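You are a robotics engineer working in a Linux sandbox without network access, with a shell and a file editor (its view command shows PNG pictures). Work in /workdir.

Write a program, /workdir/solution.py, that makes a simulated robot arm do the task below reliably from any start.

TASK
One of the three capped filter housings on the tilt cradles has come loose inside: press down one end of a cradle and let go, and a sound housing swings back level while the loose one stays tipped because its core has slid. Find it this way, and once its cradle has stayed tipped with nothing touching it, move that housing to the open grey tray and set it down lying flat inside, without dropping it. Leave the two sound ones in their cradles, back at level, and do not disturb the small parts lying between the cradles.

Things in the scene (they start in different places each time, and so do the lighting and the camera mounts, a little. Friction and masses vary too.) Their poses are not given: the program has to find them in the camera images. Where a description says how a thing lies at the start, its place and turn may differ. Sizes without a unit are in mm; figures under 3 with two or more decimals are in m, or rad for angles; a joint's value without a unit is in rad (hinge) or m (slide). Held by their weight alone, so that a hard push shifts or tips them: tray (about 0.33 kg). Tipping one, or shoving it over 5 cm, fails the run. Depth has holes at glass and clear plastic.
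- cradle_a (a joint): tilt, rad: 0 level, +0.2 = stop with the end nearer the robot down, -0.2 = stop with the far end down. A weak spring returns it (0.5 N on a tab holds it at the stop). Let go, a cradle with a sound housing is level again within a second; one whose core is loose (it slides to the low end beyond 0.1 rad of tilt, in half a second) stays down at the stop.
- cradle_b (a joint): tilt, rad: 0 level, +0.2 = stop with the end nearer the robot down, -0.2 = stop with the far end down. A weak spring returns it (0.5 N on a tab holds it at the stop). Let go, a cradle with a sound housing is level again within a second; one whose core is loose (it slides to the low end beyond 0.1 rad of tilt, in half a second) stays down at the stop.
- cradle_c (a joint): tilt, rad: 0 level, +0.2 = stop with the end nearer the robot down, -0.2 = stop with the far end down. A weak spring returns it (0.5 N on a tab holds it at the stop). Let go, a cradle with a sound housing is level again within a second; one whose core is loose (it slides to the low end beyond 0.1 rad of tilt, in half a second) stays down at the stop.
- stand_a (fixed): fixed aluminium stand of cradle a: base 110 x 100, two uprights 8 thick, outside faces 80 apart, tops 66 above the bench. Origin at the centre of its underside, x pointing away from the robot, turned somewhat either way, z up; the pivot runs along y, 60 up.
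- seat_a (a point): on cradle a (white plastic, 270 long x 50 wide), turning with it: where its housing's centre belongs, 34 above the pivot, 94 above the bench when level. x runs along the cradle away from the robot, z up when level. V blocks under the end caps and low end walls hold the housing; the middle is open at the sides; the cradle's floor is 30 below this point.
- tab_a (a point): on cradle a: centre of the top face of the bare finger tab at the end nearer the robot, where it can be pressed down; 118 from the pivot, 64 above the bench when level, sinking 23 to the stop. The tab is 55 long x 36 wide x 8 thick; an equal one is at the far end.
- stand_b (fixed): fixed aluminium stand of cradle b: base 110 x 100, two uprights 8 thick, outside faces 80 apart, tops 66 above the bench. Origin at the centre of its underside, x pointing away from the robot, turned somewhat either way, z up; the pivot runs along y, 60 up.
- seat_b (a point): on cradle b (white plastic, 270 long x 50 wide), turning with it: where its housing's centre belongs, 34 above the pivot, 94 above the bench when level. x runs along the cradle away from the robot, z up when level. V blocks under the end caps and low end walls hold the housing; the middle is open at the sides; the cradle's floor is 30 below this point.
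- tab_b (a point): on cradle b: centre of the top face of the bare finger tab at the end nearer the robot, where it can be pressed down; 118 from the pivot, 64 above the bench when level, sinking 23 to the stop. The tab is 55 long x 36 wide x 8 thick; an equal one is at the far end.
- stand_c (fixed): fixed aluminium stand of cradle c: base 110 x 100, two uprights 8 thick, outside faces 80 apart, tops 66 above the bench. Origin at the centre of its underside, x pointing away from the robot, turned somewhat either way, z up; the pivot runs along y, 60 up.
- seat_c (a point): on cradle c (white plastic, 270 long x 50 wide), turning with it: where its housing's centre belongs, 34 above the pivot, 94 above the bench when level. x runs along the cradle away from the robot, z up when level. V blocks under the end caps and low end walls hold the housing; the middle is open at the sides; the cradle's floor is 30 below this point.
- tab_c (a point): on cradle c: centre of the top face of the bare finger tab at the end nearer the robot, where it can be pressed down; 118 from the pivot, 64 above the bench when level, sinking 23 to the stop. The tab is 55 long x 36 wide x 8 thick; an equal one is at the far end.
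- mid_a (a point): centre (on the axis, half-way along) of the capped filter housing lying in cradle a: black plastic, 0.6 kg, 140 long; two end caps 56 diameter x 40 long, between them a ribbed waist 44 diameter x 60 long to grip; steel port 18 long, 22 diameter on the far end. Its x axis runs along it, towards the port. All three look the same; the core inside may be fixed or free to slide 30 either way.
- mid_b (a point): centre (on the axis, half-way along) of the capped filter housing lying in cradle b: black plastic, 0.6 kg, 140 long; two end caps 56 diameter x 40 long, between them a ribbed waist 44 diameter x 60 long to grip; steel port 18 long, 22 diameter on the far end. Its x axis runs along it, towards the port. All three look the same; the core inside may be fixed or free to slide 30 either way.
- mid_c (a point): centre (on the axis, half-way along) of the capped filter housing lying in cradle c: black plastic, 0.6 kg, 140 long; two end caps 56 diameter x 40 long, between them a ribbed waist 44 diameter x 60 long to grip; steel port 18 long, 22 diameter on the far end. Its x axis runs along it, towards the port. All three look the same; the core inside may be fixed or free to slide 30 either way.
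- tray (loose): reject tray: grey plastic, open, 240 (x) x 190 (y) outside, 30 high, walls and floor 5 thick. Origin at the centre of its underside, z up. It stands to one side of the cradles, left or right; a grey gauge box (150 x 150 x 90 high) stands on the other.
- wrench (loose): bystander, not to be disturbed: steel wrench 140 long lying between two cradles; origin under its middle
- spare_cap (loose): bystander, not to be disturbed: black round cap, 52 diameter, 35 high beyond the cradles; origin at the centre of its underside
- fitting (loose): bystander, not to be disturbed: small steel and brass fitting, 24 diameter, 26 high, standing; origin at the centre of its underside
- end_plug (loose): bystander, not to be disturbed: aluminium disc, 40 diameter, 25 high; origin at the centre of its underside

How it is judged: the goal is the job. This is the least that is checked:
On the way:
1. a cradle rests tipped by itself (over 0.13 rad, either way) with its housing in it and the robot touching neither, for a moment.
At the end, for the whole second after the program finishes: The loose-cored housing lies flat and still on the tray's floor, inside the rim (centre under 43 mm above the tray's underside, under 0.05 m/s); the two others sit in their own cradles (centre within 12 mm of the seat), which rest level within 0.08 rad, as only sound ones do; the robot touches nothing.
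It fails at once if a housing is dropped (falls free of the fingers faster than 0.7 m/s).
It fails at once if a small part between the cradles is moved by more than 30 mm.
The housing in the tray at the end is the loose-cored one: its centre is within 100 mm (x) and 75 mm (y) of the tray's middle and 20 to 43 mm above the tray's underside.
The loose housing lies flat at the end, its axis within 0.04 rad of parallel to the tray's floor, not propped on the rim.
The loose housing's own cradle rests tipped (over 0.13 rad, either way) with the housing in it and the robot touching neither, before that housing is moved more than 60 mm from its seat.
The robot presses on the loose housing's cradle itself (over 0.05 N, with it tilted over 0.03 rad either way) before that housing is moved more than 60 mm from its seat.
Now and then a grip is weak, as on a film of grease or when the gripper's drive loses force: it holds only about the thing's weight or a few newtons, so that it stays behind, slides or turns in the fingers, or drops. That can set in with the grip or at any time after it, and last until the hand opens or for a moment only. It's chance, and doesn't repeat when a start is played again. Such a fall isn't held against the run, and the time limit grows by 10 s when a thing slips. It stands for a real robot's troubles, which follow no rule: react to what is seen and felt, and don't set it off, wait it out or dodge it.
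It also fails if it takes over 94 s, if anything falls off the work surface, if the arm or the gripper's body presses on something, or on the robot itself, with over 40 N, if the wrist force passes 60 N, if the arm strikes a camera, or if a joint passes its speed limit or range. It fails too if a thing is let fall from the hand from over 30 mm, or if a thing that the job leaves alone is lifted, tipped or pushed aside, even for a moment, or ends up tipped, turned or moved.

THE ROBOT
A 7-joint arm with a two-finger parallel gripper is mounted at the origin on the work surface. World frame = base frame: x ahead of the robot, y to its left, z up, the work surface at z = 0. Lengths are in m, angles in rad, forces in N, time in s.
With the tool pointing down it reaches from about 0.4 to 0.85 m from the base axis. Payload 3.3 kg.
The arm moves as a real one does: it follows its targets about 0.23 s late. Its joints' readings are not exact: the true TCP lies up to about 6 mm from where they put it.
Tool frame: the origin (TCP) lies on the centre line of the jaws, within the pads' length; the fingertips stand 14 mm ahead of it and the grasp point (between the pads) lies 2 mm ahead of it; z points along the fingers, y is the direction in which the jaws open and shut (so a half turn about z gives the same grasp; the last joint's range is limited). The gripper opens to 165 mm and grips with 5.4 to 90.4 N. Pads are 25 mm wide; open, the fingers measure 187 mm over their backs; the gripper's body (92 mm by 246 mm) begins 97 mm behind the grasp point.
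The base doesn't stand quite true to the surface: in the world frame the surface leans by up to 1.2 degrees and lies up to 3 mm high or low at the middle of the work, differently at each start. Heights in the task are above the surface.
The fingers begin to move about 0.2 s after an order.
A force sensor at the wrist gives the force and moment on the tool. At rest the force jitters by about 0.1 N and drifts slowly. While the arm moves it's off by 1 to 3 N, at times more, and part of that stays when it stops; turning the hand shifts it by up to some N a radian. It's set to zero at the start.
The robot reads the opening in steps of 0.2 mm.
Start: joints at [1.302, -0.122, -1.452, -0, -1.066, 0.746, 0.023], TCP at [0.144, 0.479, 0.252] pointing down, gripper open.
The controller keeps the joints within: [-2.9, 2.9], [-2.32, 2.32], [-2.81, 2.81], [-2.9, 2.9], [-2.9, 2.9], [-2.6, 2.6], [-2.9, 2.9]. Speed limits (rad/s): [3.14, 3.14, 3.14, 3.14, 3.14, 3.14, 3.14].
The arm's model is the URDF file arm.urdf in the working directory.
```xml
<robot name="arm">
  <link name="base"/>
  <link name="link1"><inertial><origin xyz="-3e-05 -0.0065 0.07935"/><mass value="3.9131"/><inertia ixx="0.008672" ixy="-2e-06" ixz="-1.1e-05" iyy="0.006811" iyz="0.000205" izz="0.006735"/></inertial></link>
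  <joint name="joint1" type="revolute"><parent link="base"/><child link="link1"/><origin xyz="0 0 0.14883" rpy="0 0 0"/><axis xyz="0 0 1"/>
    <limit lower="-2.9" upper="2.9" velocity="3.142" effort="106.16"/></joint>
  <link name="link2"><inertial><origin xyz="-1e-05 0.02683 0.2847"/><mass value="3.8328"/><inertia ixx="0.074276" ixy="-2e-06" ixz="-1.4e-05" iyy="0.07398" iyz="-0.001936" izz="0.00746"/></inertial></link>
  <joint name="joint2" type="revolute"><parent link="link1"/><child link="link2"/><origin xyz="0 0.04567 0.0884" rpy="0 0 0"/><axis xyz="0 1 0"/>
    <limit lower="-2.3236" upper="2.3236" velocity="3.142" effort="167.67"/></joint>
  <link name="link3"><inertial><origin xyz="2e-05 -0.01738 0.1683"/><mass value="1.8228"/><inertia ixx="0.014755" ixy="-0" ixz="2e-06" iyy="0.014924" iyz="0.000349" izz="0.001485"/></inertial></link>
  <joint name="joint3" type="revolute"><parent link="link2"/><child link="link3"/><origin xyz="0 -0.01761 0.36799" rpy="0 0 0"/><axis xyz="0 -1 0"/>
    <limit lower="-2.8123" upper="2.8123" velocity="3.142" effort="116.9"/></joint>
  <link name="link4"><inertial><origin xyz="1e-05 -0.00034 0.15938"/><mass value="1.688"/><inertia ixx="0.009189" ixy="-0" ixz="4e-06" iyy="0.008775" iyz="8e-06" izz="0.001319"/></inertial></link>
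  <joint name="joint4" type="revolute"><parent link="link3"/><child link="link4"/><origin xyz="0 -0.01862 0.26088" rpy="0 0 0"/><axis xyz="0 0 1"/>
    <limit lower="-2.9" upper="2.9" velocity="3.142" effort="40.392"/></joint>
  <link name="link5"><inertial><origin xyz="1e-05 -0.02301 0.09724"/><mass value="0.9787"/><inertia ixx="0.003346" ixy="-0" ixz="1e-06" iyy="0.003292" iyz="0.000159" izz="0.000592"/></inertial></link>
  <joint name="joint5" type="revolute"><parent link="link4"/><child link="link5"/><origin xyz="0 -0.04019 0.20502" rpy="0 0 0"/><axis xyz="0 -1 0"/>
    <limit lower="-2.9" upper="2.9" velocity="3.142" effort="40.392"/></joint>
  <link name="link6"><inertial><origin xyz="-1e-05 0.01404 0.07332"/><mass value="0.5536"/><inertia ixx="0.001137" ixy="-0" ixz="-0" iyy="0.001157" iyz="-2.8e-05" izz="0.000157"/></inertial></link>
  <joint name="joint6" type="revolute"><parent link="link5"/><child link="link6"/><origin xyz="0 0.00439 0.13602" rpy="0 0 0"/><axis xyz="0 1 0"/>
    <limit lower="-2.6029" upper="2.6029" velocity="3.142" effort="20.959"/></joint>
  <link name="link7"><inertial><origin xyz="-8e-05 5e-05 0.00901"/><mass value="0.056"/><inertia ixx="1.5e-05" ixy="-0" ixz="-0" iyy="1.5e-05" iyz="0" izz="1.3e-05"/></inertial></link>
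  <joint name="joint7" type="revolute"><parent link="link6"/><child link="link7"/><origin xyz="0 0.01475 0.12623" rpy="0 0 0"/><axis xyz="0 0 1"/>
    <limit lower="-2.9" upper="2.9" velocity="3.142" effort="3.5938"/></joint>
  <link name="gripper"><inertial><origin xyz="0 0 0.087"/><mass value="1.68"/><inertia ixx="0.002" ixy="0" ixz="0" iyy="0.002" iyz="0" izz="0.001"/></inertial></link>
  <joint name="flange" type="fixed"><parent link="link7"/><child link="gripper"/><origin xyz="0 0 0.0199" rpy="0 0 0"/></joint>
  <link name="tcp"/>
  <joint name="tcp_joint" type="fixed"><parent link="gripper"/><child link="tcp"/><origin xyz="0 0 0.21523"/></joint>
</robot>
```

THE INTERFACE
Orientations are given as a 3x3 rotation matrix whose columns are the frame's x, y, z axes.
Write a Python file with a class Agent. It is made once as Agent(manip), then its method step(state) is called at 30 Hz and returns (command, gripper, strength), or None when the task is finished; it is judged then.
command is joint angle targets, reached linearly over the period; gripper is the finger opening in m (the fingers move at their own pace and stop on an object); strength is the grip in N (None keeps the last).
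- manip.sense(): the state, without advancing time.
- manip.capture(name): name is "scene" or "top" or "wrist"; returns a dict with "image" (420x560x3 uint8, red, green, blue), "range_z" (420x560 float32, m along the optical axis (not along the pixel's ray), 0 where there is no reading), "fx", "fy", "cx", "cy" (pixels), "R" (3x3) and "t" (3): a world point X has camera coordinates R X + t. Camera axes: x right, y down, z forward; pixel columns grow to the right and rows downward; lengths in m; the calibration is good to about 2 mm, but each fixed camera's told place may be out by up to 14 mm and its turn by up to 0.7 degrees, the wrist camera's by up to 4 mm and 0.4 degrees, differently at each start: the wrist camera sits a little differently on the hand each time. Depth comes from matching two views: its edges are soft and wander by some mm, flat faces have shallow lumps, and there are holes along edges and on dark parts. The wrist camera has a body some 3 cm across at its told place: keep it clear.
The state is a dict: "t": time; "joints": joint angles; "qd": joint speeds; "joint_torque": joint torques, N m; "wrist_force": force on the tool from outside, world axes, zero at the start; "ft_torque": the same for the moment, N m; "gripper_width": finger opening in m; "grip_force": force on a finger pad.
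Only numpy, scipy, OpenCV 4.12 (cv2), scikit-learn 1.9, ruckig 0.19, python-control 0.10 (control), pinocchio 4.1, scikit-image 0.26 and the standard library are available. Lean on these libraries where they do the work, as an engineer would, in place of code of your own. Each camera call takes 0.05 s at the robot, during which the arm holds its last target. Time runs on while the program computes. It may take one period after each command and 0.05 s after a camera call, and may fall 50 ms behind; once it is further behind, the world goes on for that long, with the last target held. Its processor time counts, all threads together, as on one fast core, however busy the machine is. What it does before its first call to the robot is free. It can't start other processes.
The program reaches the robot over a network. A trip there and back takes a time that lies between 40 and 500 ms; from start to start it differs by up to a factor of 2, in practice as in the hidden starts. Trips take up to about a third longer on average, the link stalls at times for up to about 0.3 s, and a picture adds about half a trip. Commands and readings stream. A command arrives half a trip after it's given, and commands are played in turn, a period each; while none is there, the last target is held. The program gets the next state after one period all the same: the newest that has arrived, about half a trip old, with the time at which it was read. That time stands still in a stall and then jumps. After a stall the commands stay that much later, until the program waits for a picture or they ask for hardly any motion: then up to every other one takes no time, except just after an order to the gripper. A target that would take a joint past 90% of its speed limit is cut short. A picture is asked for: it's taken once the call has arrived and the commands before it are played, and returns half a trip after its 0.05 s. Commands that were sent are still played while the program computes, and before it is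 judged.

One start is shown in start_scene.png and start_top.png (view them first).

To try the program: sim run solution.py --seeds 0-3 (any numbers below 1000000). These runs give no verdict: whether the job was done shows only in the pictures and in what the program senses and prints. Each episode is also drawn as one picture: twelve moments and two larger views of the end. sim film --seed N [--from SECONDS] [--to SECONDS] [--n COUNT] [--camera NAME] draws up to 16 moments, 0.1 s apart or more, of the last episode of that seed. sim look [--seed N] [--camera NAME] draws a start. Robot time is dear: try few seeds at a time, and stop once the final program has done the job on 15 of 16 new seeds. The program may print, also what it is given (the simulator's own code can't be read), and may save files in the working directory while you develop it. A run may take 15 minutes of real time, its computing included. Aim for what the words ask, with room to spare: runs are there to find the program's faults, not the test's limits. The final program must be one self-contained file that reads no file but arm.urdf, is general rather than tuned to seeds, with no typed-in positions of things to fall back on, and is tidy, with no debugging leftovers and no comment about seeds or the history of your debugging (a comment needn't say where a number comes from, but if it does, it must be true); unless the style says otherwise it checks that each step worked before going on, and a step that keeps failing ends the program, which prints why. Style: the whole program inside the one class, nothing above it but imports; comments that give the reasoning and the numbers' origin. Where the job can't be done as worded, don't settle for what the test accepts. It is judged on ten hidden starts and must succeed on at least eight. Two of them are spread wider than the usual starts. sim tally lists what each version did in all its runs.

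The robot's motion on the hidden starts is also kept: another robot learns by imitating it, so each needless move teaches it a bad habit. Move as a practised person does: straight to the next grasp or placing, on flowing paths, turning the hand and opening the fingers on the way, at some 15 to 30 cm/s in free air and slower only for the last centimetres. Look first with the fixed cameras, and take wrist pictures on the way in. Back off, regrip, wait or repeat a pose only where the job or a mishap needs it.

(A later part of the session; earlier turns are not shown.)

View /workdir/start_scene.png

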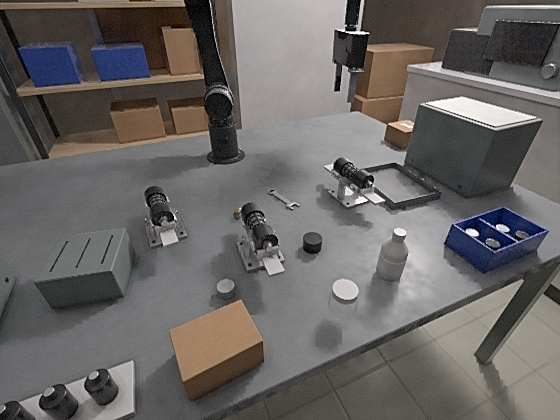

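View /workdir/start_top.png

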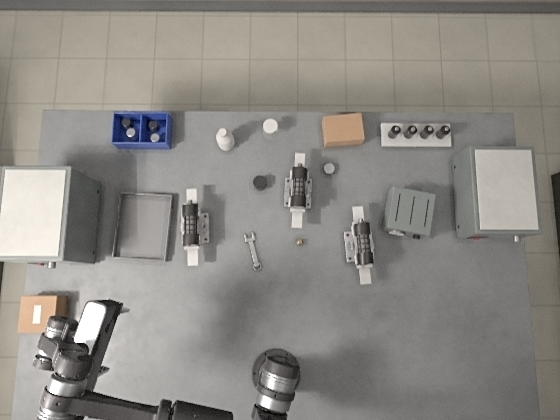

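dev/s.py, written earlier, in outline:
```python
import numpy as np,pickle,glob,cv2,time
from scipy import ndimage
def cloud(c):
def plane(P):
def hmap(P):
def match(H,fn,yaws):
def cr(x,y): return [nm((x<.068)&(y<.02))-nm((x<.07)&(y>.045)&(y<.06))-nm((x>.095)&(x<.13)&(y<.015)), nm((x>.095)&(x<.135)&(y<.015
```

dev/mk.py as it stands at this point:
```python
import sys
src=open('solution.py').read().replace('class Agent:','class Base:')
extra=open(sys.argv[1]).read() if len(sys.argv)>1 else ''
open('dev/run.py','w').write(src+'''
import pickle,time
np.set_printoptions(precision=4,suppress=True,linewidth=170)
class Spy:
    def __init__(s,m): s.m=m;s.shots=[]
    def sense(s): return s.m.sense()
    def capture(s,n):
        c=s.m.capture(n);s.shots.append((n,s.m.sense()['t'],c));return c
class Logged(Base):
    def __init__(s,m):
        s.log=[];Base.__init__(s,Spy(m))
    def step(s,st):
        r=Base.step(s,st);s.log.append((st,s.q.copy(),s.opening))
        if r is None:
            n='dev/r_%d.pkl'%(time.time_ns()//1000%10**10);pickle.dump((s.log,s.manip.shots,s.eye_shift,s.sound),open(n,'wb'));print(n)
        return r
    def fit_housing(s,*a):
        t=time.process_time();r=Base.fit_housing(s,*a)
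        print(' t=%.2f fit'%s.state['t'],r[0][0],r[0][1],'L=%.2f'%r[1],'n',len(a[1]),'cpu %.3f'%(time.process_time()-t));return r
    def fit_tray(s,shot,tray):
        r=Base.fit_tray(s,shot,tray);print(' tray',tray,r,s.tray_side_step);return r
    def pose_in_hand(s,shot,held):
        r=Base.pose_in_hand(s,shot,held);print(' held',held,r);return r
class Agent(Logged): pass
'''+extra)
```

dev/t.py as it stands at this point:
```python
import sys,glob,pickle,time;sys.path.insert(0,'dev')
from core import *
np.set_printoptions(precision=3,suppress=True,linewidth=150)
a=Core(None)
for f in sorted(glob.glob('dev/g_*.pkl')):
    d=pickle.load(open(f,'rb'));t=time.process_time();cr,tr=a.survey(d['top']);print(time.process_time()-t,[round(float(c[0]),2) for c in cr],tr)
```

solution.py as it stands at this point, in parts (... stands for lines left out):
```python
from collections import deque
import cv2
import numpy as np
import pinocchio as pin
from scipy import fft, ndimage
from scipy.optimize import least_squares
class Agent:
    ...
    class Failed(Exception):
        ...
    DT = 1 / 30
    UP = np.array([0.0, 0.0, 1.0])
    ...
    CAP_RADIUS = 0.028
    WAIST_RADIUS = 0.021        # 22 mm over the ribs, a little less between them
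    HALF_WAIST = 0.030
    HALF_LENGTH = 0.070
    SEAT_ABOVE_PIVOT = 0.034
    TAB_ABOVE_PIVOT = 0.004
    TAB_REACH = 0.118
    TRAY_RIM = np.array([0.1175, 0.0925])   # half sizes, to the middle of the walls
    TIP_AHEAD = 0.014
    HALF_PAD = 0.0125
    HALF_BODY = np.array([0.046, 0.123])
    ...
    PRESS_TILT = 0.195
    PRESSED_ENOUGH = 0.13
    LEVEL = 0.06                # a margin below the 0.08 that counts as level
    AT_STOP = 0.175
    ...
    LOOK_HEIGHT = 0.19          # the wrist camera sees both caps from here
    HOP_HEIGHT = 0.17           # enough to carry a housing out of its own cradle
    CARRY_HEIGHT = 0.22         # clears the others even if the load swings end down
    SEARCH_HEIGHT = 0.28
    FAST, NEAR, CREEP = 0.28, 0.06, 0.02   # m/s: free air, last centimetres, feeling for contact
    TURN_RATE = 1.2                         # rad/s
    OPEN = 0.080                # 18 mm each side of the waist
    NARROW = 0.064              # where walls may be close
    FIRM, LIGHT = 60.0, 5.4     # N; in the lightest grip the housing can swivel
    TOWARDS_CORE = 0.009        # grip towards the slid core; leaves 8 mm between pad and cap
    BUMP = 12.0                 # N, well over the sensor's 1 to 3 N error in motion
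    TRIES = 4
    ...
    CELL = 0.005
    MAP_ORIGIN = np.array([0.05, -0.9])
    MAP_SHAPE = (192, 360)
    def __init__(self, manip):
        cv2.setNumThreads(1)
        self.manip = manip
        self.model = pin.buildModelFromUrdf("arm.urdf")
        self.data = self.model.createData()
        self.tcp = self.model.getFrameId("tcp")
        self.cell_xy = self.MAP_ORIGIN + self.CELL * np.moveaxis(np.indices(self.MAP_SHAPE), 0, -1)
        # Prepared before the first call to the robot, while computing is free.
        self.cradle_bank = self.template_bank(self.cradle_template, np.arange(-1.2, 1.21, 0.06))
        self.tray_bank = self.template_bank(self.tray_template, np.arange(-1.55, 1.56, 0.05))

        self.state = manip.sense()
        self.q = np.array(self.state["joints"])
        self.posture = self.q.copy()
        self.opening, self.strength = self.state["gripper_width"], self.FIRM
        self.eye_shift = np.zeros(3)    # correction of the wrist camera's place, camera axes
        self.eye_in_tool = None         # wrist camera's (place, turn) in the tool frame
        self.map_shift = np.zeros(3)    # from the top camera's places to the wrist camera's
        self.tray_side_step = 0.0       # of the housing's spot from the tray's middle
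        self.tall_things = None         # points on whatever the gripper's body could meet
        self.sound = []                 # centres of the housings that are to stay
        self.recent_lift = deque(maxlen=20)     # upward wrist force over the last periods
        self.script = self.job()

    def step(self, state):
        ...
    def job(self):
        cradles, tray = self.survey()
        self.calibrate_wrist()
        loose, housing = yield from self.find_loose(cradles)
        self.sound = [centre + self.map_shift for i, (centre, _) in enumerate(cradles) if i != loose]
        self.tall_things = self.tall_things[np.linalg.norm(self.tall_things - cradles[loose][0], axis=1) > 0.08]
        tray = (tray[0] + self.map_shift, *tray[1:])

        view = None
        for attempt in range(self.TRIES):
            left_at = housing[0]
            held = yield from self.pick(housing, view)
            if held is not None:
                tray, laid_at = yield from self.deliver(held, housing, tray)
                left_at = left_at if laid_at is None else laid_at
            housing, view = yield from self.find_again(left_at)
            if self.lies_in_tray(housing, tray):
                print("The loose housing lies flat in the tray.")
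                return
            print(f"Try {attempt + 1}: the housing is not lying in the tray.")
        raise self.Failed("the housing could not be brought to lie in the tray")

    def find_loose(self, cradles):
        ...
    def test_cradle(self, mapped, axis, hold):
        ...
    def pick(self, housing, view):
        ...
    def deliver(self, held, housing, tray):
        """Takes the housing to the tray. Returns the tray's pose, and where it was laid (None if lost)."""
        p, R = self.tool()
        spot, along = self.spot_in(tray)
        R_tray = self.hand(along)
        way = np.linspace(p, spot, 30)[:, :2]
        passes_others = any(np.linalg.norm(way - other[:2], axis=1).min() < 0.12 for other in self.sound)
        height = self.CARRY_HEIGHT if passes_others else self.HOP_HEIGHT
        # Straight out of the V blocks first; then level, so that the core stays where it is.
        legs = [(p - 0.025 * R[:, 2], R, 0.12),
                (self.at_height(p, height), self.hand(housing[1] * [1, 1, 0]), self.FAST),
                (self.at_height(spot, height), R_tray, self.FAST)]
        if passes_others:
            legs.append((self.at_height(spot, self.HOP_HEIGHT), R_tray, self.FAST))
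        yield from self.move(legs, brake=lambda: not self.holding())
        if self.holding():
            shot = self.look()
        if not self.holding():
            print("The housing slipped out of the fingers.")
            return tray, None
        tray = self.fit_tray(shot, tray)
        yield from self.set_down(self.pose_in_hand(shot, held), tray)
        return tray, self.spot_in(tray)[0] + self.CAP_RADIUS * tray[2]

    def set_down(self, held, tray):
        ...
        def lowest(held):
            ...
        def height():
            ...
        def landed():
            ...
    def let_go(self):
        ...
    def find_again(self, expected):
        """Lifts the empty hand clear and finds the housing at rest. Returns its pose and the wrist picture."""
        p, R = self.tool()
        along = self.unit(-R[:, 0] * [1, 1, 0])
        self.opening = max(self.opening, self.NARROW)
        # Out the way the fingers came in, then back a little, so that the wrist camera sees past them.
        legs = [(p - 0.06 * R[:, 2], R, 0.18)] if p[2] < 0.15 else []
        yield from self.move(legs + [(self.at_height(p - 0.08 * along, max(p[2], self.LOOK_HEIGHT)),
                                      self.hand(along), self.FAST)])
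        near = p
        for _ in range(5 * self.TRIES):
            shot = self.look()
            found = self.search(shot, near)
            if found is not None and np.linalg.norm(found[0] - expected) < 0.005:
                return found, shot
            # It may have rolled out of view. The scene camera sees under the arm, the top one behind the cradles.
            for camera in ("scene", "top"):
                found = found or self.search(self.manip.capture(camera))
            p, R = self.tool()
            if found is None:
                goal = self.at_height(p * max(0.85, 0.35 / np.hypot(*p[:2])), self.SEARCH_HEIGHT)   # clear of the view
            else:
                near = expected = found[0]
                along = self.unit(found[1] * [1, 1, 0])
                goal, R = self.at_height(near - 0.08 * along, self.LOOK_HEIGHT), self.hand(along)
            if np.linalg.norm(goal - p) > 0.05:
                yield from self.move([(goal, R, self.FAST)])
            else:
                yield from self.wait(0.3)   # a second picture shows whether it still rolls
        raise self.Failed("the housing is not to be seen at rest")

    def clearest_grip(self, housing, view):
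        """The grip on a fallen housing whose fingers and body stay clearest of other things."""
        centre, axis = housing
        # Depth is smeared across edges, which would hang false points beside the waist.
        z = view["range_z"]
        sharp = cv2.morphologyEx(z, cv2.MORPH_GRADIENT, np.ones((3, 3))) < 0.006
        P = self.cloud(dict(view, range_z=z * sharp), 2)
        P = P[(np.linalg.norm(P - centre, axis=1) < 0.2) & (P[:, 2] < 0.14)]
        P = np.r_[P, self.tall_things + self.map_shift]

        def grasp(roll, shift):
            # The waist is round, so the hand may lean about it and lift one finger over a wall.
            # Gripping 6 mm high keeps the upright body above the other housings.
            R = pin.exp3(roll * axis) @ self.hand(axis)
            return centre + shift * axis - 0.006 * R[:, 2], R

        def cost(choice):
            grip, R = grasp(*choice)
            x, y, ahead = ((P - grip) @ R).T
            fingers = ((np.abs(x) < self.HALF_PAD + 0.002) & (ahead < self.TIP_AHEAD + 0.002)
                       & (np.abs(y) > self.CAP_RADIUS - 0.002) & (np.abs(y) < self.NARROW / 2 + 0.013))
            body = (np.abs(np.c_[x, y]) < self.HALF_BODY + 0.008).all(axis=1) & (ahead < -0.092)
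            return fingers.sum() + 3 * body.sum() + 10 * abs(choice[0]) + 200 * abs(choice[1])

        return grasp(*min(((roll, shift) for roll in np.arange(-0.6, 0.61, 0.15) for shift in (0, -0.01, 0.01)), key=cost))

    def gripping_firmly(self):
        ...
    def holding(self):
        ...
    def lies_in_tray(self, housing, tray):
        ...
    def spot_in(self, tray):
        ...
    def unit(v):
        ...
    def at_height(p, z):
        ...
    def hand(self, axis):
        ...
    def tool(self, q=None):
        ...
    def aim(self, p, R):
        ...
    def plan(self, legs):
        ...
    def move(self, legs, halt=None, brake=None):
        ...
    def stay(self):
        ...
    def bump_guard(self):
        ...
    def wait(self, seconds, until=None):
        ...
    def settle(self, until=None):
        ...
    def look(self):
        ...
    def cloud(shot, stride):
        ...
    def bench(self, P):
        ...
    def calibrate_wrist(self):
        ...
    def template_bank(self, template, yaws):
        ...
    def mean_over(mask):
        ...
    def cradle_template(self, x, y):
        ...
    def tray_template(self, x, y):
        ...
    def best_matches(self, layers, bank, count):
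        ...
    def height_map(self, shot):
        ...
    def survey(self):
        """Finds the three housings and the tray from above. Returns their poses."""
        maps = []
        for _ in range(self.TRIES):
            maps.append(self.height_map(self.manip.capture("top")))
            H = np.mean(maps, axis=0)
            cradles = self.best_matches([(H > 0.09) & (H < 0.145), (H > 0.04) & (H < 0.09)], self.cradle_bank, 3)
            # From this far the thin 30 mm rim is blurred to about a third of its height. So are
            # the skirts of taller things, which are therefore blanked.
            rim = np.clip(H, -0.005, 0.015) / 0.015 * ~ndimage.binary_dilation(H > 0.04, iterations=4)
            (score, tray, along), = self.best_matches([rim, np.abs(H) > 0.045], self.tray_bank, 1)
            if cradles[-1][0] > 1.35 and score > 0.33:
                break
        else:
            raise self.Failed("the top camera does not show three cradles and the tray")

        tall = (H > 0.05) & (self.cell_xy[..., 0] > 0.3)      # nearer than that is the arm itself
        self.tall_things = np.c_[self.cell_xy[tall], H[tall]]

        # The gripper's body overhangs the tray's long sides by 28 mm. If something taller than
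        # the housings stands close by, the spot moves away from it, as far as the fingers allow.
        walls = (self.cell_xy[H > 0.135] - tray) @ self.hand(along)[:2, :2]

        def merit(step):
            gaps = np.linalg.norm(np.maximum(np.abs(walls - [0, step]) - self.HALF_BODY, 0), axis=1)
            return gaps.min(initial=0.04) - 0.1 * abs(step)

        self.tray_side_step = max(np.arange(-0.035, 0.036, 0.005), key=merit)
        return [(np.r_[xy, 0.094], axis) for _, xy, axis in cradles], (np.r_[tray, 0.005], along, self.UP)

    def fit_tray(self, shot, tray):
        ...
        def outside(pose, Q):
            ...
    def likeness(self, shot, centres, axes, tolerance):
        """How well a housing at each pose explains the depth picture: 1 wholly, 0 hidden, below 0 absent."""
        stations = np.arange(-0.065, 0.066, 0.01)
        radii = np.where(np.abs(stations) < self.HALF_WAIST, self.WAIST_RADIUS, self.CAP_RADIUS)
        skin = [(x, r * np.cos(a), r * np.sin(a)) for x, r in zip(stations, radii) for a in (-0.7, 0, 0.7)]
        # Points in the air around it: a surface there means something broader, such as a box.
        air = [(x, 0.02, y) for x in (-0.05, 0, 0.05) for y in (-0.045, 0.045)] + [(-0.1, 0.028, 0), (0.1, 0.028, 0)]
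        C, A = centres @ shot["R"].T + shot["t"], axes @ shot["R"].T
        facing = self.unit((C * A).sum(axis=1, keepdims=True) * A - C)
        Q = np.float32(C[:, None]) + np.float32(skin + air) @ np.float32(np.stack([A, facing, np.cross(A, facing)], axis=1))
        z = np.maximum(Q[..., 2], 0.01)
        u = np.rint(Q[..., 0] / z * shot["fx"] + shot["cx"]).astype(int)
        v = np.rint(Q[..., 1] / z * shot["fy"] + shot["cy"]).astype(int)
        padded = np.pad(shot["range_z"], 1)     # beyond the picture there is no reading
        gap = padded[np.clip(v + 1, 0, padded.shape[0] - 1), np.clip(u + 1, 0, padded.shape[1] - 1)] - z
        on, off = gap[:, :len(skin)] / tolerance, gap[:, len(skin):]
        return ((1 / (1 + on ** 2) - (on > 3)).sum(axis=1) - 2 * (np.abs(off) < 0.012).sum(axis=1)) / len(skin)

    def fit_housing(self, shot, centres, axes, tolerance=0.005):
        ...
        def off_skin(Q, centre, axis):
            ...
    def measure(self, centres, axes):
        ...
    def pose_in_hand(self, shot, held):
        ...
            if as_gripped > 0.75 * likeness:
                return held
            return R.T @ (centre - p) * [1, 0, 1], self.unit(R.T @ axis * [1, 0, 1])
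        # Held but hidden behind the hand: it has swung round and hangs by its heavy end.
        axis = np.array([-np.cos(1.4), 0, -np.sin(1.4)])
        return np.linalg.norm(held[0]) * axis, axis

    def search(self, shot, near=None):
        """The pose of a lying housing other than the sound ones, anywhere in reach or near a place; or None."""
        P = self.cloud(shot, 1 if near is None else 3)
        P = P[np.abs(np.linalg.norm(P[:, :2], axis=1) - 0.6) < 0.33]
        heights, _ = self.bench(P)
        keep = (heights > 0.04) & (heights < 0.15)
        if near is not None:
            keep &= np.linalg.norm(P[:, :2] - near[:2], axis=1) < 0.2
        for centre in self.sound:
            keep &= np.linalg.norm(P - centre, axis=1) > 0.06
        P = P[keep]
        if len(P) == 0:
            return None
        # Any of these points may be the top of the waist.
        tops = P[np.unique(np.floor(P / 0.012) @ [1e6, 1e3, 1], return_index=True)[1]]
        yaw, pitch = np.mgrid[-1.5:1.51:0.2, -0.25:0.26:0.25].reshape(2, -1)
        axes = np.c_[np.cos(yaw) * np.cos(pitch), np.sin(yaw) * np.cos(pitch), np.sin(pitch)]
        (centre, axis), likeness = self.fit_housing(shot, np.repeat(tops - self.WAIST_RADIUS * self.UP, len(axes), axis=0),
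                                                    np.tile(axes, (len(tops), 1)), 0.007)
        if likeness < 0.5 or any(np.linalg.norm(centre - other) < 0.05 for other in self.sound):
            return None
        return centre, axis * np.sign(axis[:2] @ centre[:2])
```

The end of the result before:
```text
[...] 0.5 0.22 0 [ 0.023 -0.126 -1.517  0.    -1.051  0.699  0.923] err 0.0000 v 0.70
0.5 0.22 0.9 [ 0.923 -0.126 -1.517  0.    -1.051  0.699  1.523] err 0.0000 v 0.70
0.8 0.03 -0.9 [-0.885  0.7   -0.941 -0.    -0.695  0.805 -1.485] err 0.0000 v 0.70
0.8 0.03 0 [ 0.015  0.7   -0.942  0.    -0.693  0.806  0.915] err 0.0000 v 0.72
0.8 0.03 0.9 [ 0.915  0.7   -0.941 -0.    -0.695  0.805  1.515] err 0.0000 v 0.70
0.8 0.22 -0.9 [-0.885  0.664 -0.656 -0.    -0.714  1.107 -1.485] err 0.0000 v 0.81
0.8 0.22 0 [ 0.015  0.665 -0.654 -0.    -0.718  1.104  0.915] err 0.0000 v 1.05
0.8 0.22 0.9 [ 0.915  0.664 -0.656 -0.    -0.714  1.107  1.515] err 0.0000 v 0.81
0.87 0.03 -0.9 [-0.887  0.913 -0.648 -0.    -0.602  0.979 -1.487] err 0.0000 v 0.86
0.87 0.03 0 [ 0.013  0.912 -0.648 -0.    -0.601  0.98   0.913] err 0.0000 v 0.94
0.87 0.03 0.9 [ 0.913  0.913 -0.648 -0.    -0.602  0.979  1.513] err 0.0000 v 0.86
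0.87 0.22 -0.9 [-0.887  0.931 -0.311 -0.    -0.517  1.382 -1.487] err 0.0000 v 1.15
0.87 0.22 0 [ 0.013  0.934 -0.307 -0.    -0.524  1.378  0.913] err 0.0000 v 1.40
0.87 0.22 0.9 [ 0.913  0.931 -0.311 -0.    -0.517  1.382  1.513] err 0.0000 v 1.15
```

```bash
cd /workdir; python - <<'E'
s=open('solution.py').read()
s=s.replace("- 2 * (np.abs(off) < 0.012).sum(axis=1))","- 6 * (np.abs(off) < 0.014).sum(axis=1))")
open('solution.py','w').write(s)
E
cat > dev/t6.py <<'E'
import sys,glob,pickle,time;sys.path.insert(0,'.')
from solution import *
np.set_printoptions(precision=3,suppress=True,linewidth=150)
q0=np.array([1.302, -0.122, -1.452, -0, -1.066, 0.746, 0.023])
class M:
    def sense(s): return dict(joints=q0,gripper_width=0)
    def capture(s,n): return s.c
class A(Agent):
    def fit_housing(s,sh,C,Ax,t):
        r=Agent.fit_housing(s,sh,C,Ax,t)
        Q=(r[0][0]+np.array([[-.055],[-.045],[.045],[.055]])*r[0][1]+[0,0,.028])@sh['R'].T+sh['t']
        g=sh['image'].mean(2);uv=(Q[:,:2]/Q[:,2:]*sh['fx']+[sh['cx'],sh['cy']]).astype(int)
        print('   n',len(C),r[0][0],'L %.2f pre %.2f'%(r[1],s.likeness(sh,C,Ax,t).max()),'grey %.2f'%(np.median(g[uv[:,1],uv[:,0]])/np.median(g)),end='');return r
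m=M();a=A(m)
for f in sorted(glob.glob('dev/g_*.pkl')):
    d=pickle.load(open(f,'rb'));m.c=d['top'];cr,tr=a.survey()
    for cam in('top','scene'):
        print(cam,end='')
        for k in(2,3):
            a.sound=[c for c,_ in cr[:k]];a.search(d[cam])
        print('  true',cr[2][0])
E
python dev/t6.py
```

```text
top   n 117744 [ 0.504 -0.441  0.063] L 0.05 pre 0.70 grey 1.01   n 111696 [ 0.504 -0.441  0.063] L 0.05 pre 0.70 grey 1.01  true [ 0.635 -0.27   0.094]
scene   n 118320 [ 0.529 -0.401  0.054] L 0.71 pre 0.66 grey 1.21   n 112944 [ 0.529 -0.401  0.054] L 0.71 pre 0.66 grey 1.21  true [ 0.635 -0.27   0.094]
top   n 126960 [ 0.868 -0.21   0.053] L 0.12 pre 0.61 grey 1.02   n 121056 [ 0.868 -0.21   0.053] L 0.12 pre 0.61 grey 1.02  true [0.57  0.085 0.094]
scene   n 110064 [ 0.901 -0.178  0.047] L 0.41 pre 0.65 grey 1.04   n 105024 [ 0.901 -0.178  0.047] L 0.41 pre 0.65 grey 1.04  true [0.57  0.085 0.094]
top   n 126960 [ 0.522 -0.461  0.065] L 0.46 pre 0.63 grey 1.05   n 120528 [ 0.522 -0.461  0.065] L 0.46 pre 0.63 grey 1.05  true [0.485 0.245 0.094]
scene   n 118704 [ 0.591 -0.449  0.058] L 0.70 pre 0.72 grey 1.14   n 115152 [ 0.591 -0.449  0.058] L 0.70 pre 0.72 grey 1.14  true [0.485 0.245 0.094]
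top   n 119568 [ 0.511 -0.432  0.079] L 0.34 pre 0.61 grey 1.06   n 113184 [ 0.511 -0.432  0.079] L 0.34 pre 0.61 grey 1.06  true [0.605 0.34  0.094]
scene   n 115056 [ 0.904 -0.198  0.059] L 0.45 pre 0.67 grey 1.17   n 109152 [ 0.904 -0.198  0.059] L 0.45 pre 0.67 grey 1.17  true [0.605 0.34  0.094]
top   n 117168 [ 0.484 -0.463  0.048] L 0.42 pre 0.65 grey 0.99   n 111984 [ 0.484 -0.463  0.048] L 0.42 pre 0.65 grey 0.99  true [ 0.49  -0.25   0.094]
scene   n 107472 [ 0.895 -0.217  0.049] L 0.43 pre 0.63 grey 1.24   n 102912 [ 0.895 -0.217  0.049] L 0.43 pre 0.63 grey 1.24  true [ 0.49  -0.25   0.094]
top   n 127488 [ 0.487 -0.393  0.059] L 0.42 pre 0.58 grey 1.21   n 122352 [ 0.487 -0.393  0.059] L 0.42 pre 0.58 grey 1.21  true [0.55  0.005 0.094]
scene   n 107328 [ 0.558 -0.442  0.082] L 0.68 pre 0.66 grey 1.49   n 102192 [ 0.558 -0.442  0.082] L 0.68 pre 0.66 grey 1.49  true [0.55  0.005 0.094]
```

```bash
cd /workdir; python - <<'E'
s=open('solution.py').read()
def rep(a,b):
    global s
    assert s.count(a)==1,a
    s=s.replace(a,b)
def span(a,b,new):
    global s
    i=s.index(a);j=s.index(b,i) if b else len(s);s=s[:i]+new+s[j:]
rep("- 6 * (np.abs(off) < 0.014)","- 3 * (np.abs(off) < 0.012)")
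rep("self.tall_things = None         # points on whatever the gripper's body could meet","self.heights = None             # map of all that stays where it is")
span("        self.tall_things = self.tall_things[","        tray = (tray[0] +","""        emptied = np.linalg.norm(self.cell_xy - cradles[loose][0][:2], axis=2) < 0.085
        self.heights[emptied] = np.minimum(self.heights[emptied], 0.07)     # the bare cradle
""")
span("        tall = (H > 0.05)","\n        # The gripper's body overhangs","""        H[(H > 0.15) & (self.cell_xy[..., 0] < 0.3)] = 0.0    # the arm itself
        self.heights = H
""")
rep("        P = np.r_[P, self.tall_things + self.map_shift]","        tall = self.heights > 0.05      # the body reaches beyond the wrist picture\n        P = np.r_[P, np.c_[self.cell_xy[tall], self.heights[tall]] + self.map_shift]")
span("        near = p\n","            p, R = self.tool()\n            if found is None","""        for _ in range(5 * self.TRIES):
            shot = self.look()
            found = self.search(shot, 0.5)
            if found is not None and np.linalg.norm(found[0] - expected) < 0.005:
                return found, shot
            if found is None:
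                # It may have rolled out of view. The top camera's blurred hint is checked from close by.
                top = self.manip.capture("top")
                found = self.search(dict(top, t=top["t"] - top["R"] @ self.map_shift), 0.2)
""")
rep("                near = expected = found[0]\n                along = self.unit(found[1] * [1, 1, 0])\n","                expected, along = found[0], self.unit(found[1] * [1, 1, 0])\n")
rep("self.at_height(near - 0.08","self.at_height(expected - 0.08")
span("    def search(",None,'''    def search(self, shot, least_likeness):
        """The pose of a lying housing where the first survey showed none, or None."""
        P = self.cloud(shot, 2)
        P = P[np.abs(np.linalg.norm(P[:, :2], axis=1) - 0.6) < 0.32]
        heights, _ = self.bench(P)
        cells = (P[:, :2] - self.map_shift[:2] - self.MAP_ORIGIN) / self.CELL
        before = ndimage.map_coordinates(self.heights, cells.T, order=0, mode="nearest")
        new = (heights > np.maximum(before + 0.02, 0.04)) & (heights < 0.14)
        for centre in self.sound:
            new &= np.linalg.norm(P - centre, axis=1) > 0.06
        if not new.any():
            return None
        # Any of these points may be the top of the waist: one is tried from each centimetre cube.
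        tops = P[new][np.unique(np.floor(P[new] / 0.01) @ [1e6, 1e3, 1], return_index=True)[1]]
        yaw, pitch = np.mgrid[-1.5:1.51:0.2, -0.25:0.26:0.25].reshape(2, -1)
        axes = np.c_[np.cos(yaw) * np.cos(pitch), np.sin(yaw) * np.cos(pitch), np.sin(pitch)]
        centres = np.repeat(tops - self.WAIST_RADIUS * self.UP, len(axes), axis=0)
        (centre, axis), likeness = self.fit_housing(shot, centres, np.tile(axes, (len(tops), 1)), 0.007)
        if likeness < least_likeness or any(np.linalg.norm(centre - other) < 0.05 for other in self.sound):
            return None
        return centre, axis * np.sign(axis[:2] @ centre[:2])
''')
open('solution.py','w').write(s)
E
cat > dev/f_turn.py <<'E'
class Agent(Logged):
    TOWARDS_CORE=-0.014
    done=False
    def deliver(s,*a):
        if not s.done: s.done=True;s.strength=5.4
        g=Logged.deliver(s,*a)
        return (yield from g)
    def set_down(s,*a):
        s.strength=60
        yield from Logged.set_down(s,*a)
E
cat > dev/f_bench.py <<'E'
class Agent(Logged):
    done=False
    def deliver(s,held,housing,tray):
        if s.done: return (yield from Logged.deliver(s,held,housing,tray))
        s.done=True
        # lay it on the bench against the tray's near wall, then go on as if it had been lost
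        p,R=s.tool();fl,al,up=tray;side=np.cross(up,al);side*=np.sign(side@fl)
        g=fl-0.156*al;R2=s.hand(side)
        yield from s.move([(p-.025*R[:,2],R,.12),(s.at_height(p,.22),s.hand(housing[1]*[1,1,0]),.28),(s.at_height(g,.22),R2,.28),(g+.05*s.UP,R2,.2),(g+.03*s.UP,R2,.03)])
        yield from s.settle(); yield from s.let_go()
        yield from s.move([(s.at_height(g,.22),R2,.28),(np.array([.45,0,.22]),s.hand(al),.28)])
        return tray,None
    def clearest_grip(s,h,v):
        r=Logged.clearest_grip(s,h,v);print(' grip',r[0],r[1][:,2]);return r
E
python dev/mk.py dev/f_turn.py; sim run dev/run.py --seeds 8;python dev/mk.py dev/f_bench.py; sim run dev/run.py --seeds 3
```

```text
seed 8: ran (31.65 s, 0.71 s of it while the program computed)
  peaks (forces smoothed over 0.04 s; joint_speed as a share of its limit): {'wrist_N': 10.41, 'joint_speed': 0.28}
  printed:
     t=2.75 fit [0.5225 0.2706 0.0973] [ 0.9199  0.392  -0.0067] L=0.89 n 585 cpu 0.023
     t=4.47 fit [0.5174 0.2678 0.0971] [0.9054 0.3807 0.1879] L=0.55 n 14 cpu 0.020
     t=5.42 fit [0.5234 0.2708 0.0973] [ 0.9203  0.3906 -0.0228] L=0.73 n 14 cpu 0.018
    Cradle 1: back at level.
     t=6.72 fit [0.6786 0.0731 0.097 ] [ 0.9996  0.0282 -0.009 ] L=0.85 n 585 cpu 0.021
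     t=8.38 fit [0.6716 0.0736 0.0963] [0.9811 0.0448 0.1881] L=0.56 n 14 cpu 0.022
     t=9.34 fit [0.671  0.0727 0.0961] [0.9807 0.031  0.1932] L=0.78 n 14 cpu 0.023
    Cradle 2: stays tipped.
     tray (array([0.4336, 0.4831, 0.008 ]), array([0.9988, 0.05  , 0.    ]), array([0., 0., 1.])) (array([0.4332, 0.4863, 0.0096]), array([ 0.9998,  0.0156, -0.0081]), array([0.0081, 0.0024, 1.    ])) -0.009999999999999998
     t=14.32 fit [0.4391 0.5047 0.1957] [ 0.9313 -0.255   0.2601] L=0.04 n 2499 cpu 0.052
     held (array([ 0.014, -0.   , -0.   ]), array([-1.,  0., -0.])) (array([-0.0024,  0.    , -0.0138]), array([-0.17  ,  0.    , -0.9854]))
     t=17.03 fit [0.3274 0.5015 0.1069] [ 0.9919 -0.076  -0.1015] L=0.06 n 2499 cpu 0.051
     held (array([-0.0024,  0.    , -0.0138]), array([-0.17  ,  0.    , -0.9854])) (array([-0.0024,  0.    , -0.0138]), array([-0.17  ,  0.    , -0.9854]))
    The housing has turned 1.40 rad in the fingers: laying it flat.
     t=21.77 fit [0.4267 0.4932 0.0504] [ 0.9769  0.0131 -0.2134] L=0.89 n 11904 cpu 0.372
     t=22.36 fit [0.427  0.493  0.0502] [ 0.9769  0.0094 -0.2135] L=0.97 n 12720 cpu 0.132
    Try 1: the housing is not lying in the tray.
     tray (array([0.4332, 0.4863, 0.0096]), array([ 0.9998,  0.0156, -0.0081]), array([0.0081, 0.0024, 1.    ])) (array([0.4704, 0.4858, 0.0095]), array([ 0.9993, -0.0366, -0.0091]), array([0.0091, 0.0018, 1.    ])) -0.009999999999999998
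     t=27.20 fit [0.4315 0.4964 0.146 ] [ 0.9982  0.014  -0.058 ] L=0.26 n 2499 cpu 0.036
     held (array([-0.   , -0.   ,  0.006]), array([-1.,  0.,  0.])) (array([-0.   , -0.   ,  0.006]), array([-1.,  0.,  0.]))
     t=30.27 fit [0.472  0.4958 0.0368] [ 0.9991 -0.0416 -0.0072] L=0.95 n 11568 cpu 0.056
    The loose housing lies flat in the tray.
    dev/r_8700907198.pkl
seed 8 drawn, picture: /workdir/pics/film_16_8.png
1 run
seed 3: ran (28.56 s, 0.33 s of it while the program computed)
  peaks (forces smoothed over 0.04 s; joint_speed as a share of its limit): {'wrist_N': 9.67, 'joint_speed': 0.34}
  printed:
     t=2.68 fit [0.565  0.0975 0.0991] [ 0.9552 -0.2955  0.017 ] L=0.82 n 585 cpu 0.035
     t=4.32 fit [0.5609 0.0987 0.0973] [ 0.9431 -0.2914  0.1602] L=0.57 n 14 cpu 0.047
     t=5.25 fit [0.5574 0.0995 0.0978] [ 0.9319 -0.2919  0.2154] L=0.79 n 14 cpu 0.034
    Cradle 1: stays tipped.
     t=15.62 fit [0.5869 0.1245 0.0532] [0.9044 0.3907 0.1718] L=0.31 n 7584 cpu 0.056
     t=15.62 fit [ 0.3337 -0.4946  0.0326] [ 0.0638  0.9971 -0.041 ] L=0.48 n 5856 cpu 0.040
     t=17.73 fit [ 0.3434 -0.4868  0.0258] [0.0993 0.995  0.0062] L=0.94 n 8736 cpu 0.096
     t=18.18 fit [ 0.344  -0.4867  0.0259] [0.0963 0.9953 0.008 ] L=0.98 n 8880 cpu 0.096
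    Try 1: the housing is not lying in the tray.
     grip [ 0.3412 -0.4965  0.0316] [ 0.2949 -0.0208 -0.9553]
     tray (array([ 0.5   , -0.4925,  0.0101]), array([ 0.995 , -0.0998,  0.    ]), array([0., 0., 1.])) (array([ 0.5034, -0.4878,  0.0078]), array([ 0.9929, -0.1173,  0.0195]), array([-0.0204, -0.0061,  0.9998])) 0.020000000000000004
     t=24.10 fit [ 0.4817 -0.5088  0.1629] [ 0.9764 -0.2157  0.0119] L=0.24 n 2499 cpu 0.040
     held (array([0.01 , 0.   , 0.006]), array([-1., -0., -0.])) (array([0.01 , 0.   , 0.006]), array([-1., -0., -0.]))
     t=27.14 fit [ 0.5024 -0.5085  0.0347] [ 0.9934 -0.113   0.0212] L=0.82 n 13584 cpu 0.172
    The loose housing lies flat in the tray.
    dev/r_8768882438.pkl
seed 3 drawn, picture: /workdir/pics/film_17_3.png
1 run
```

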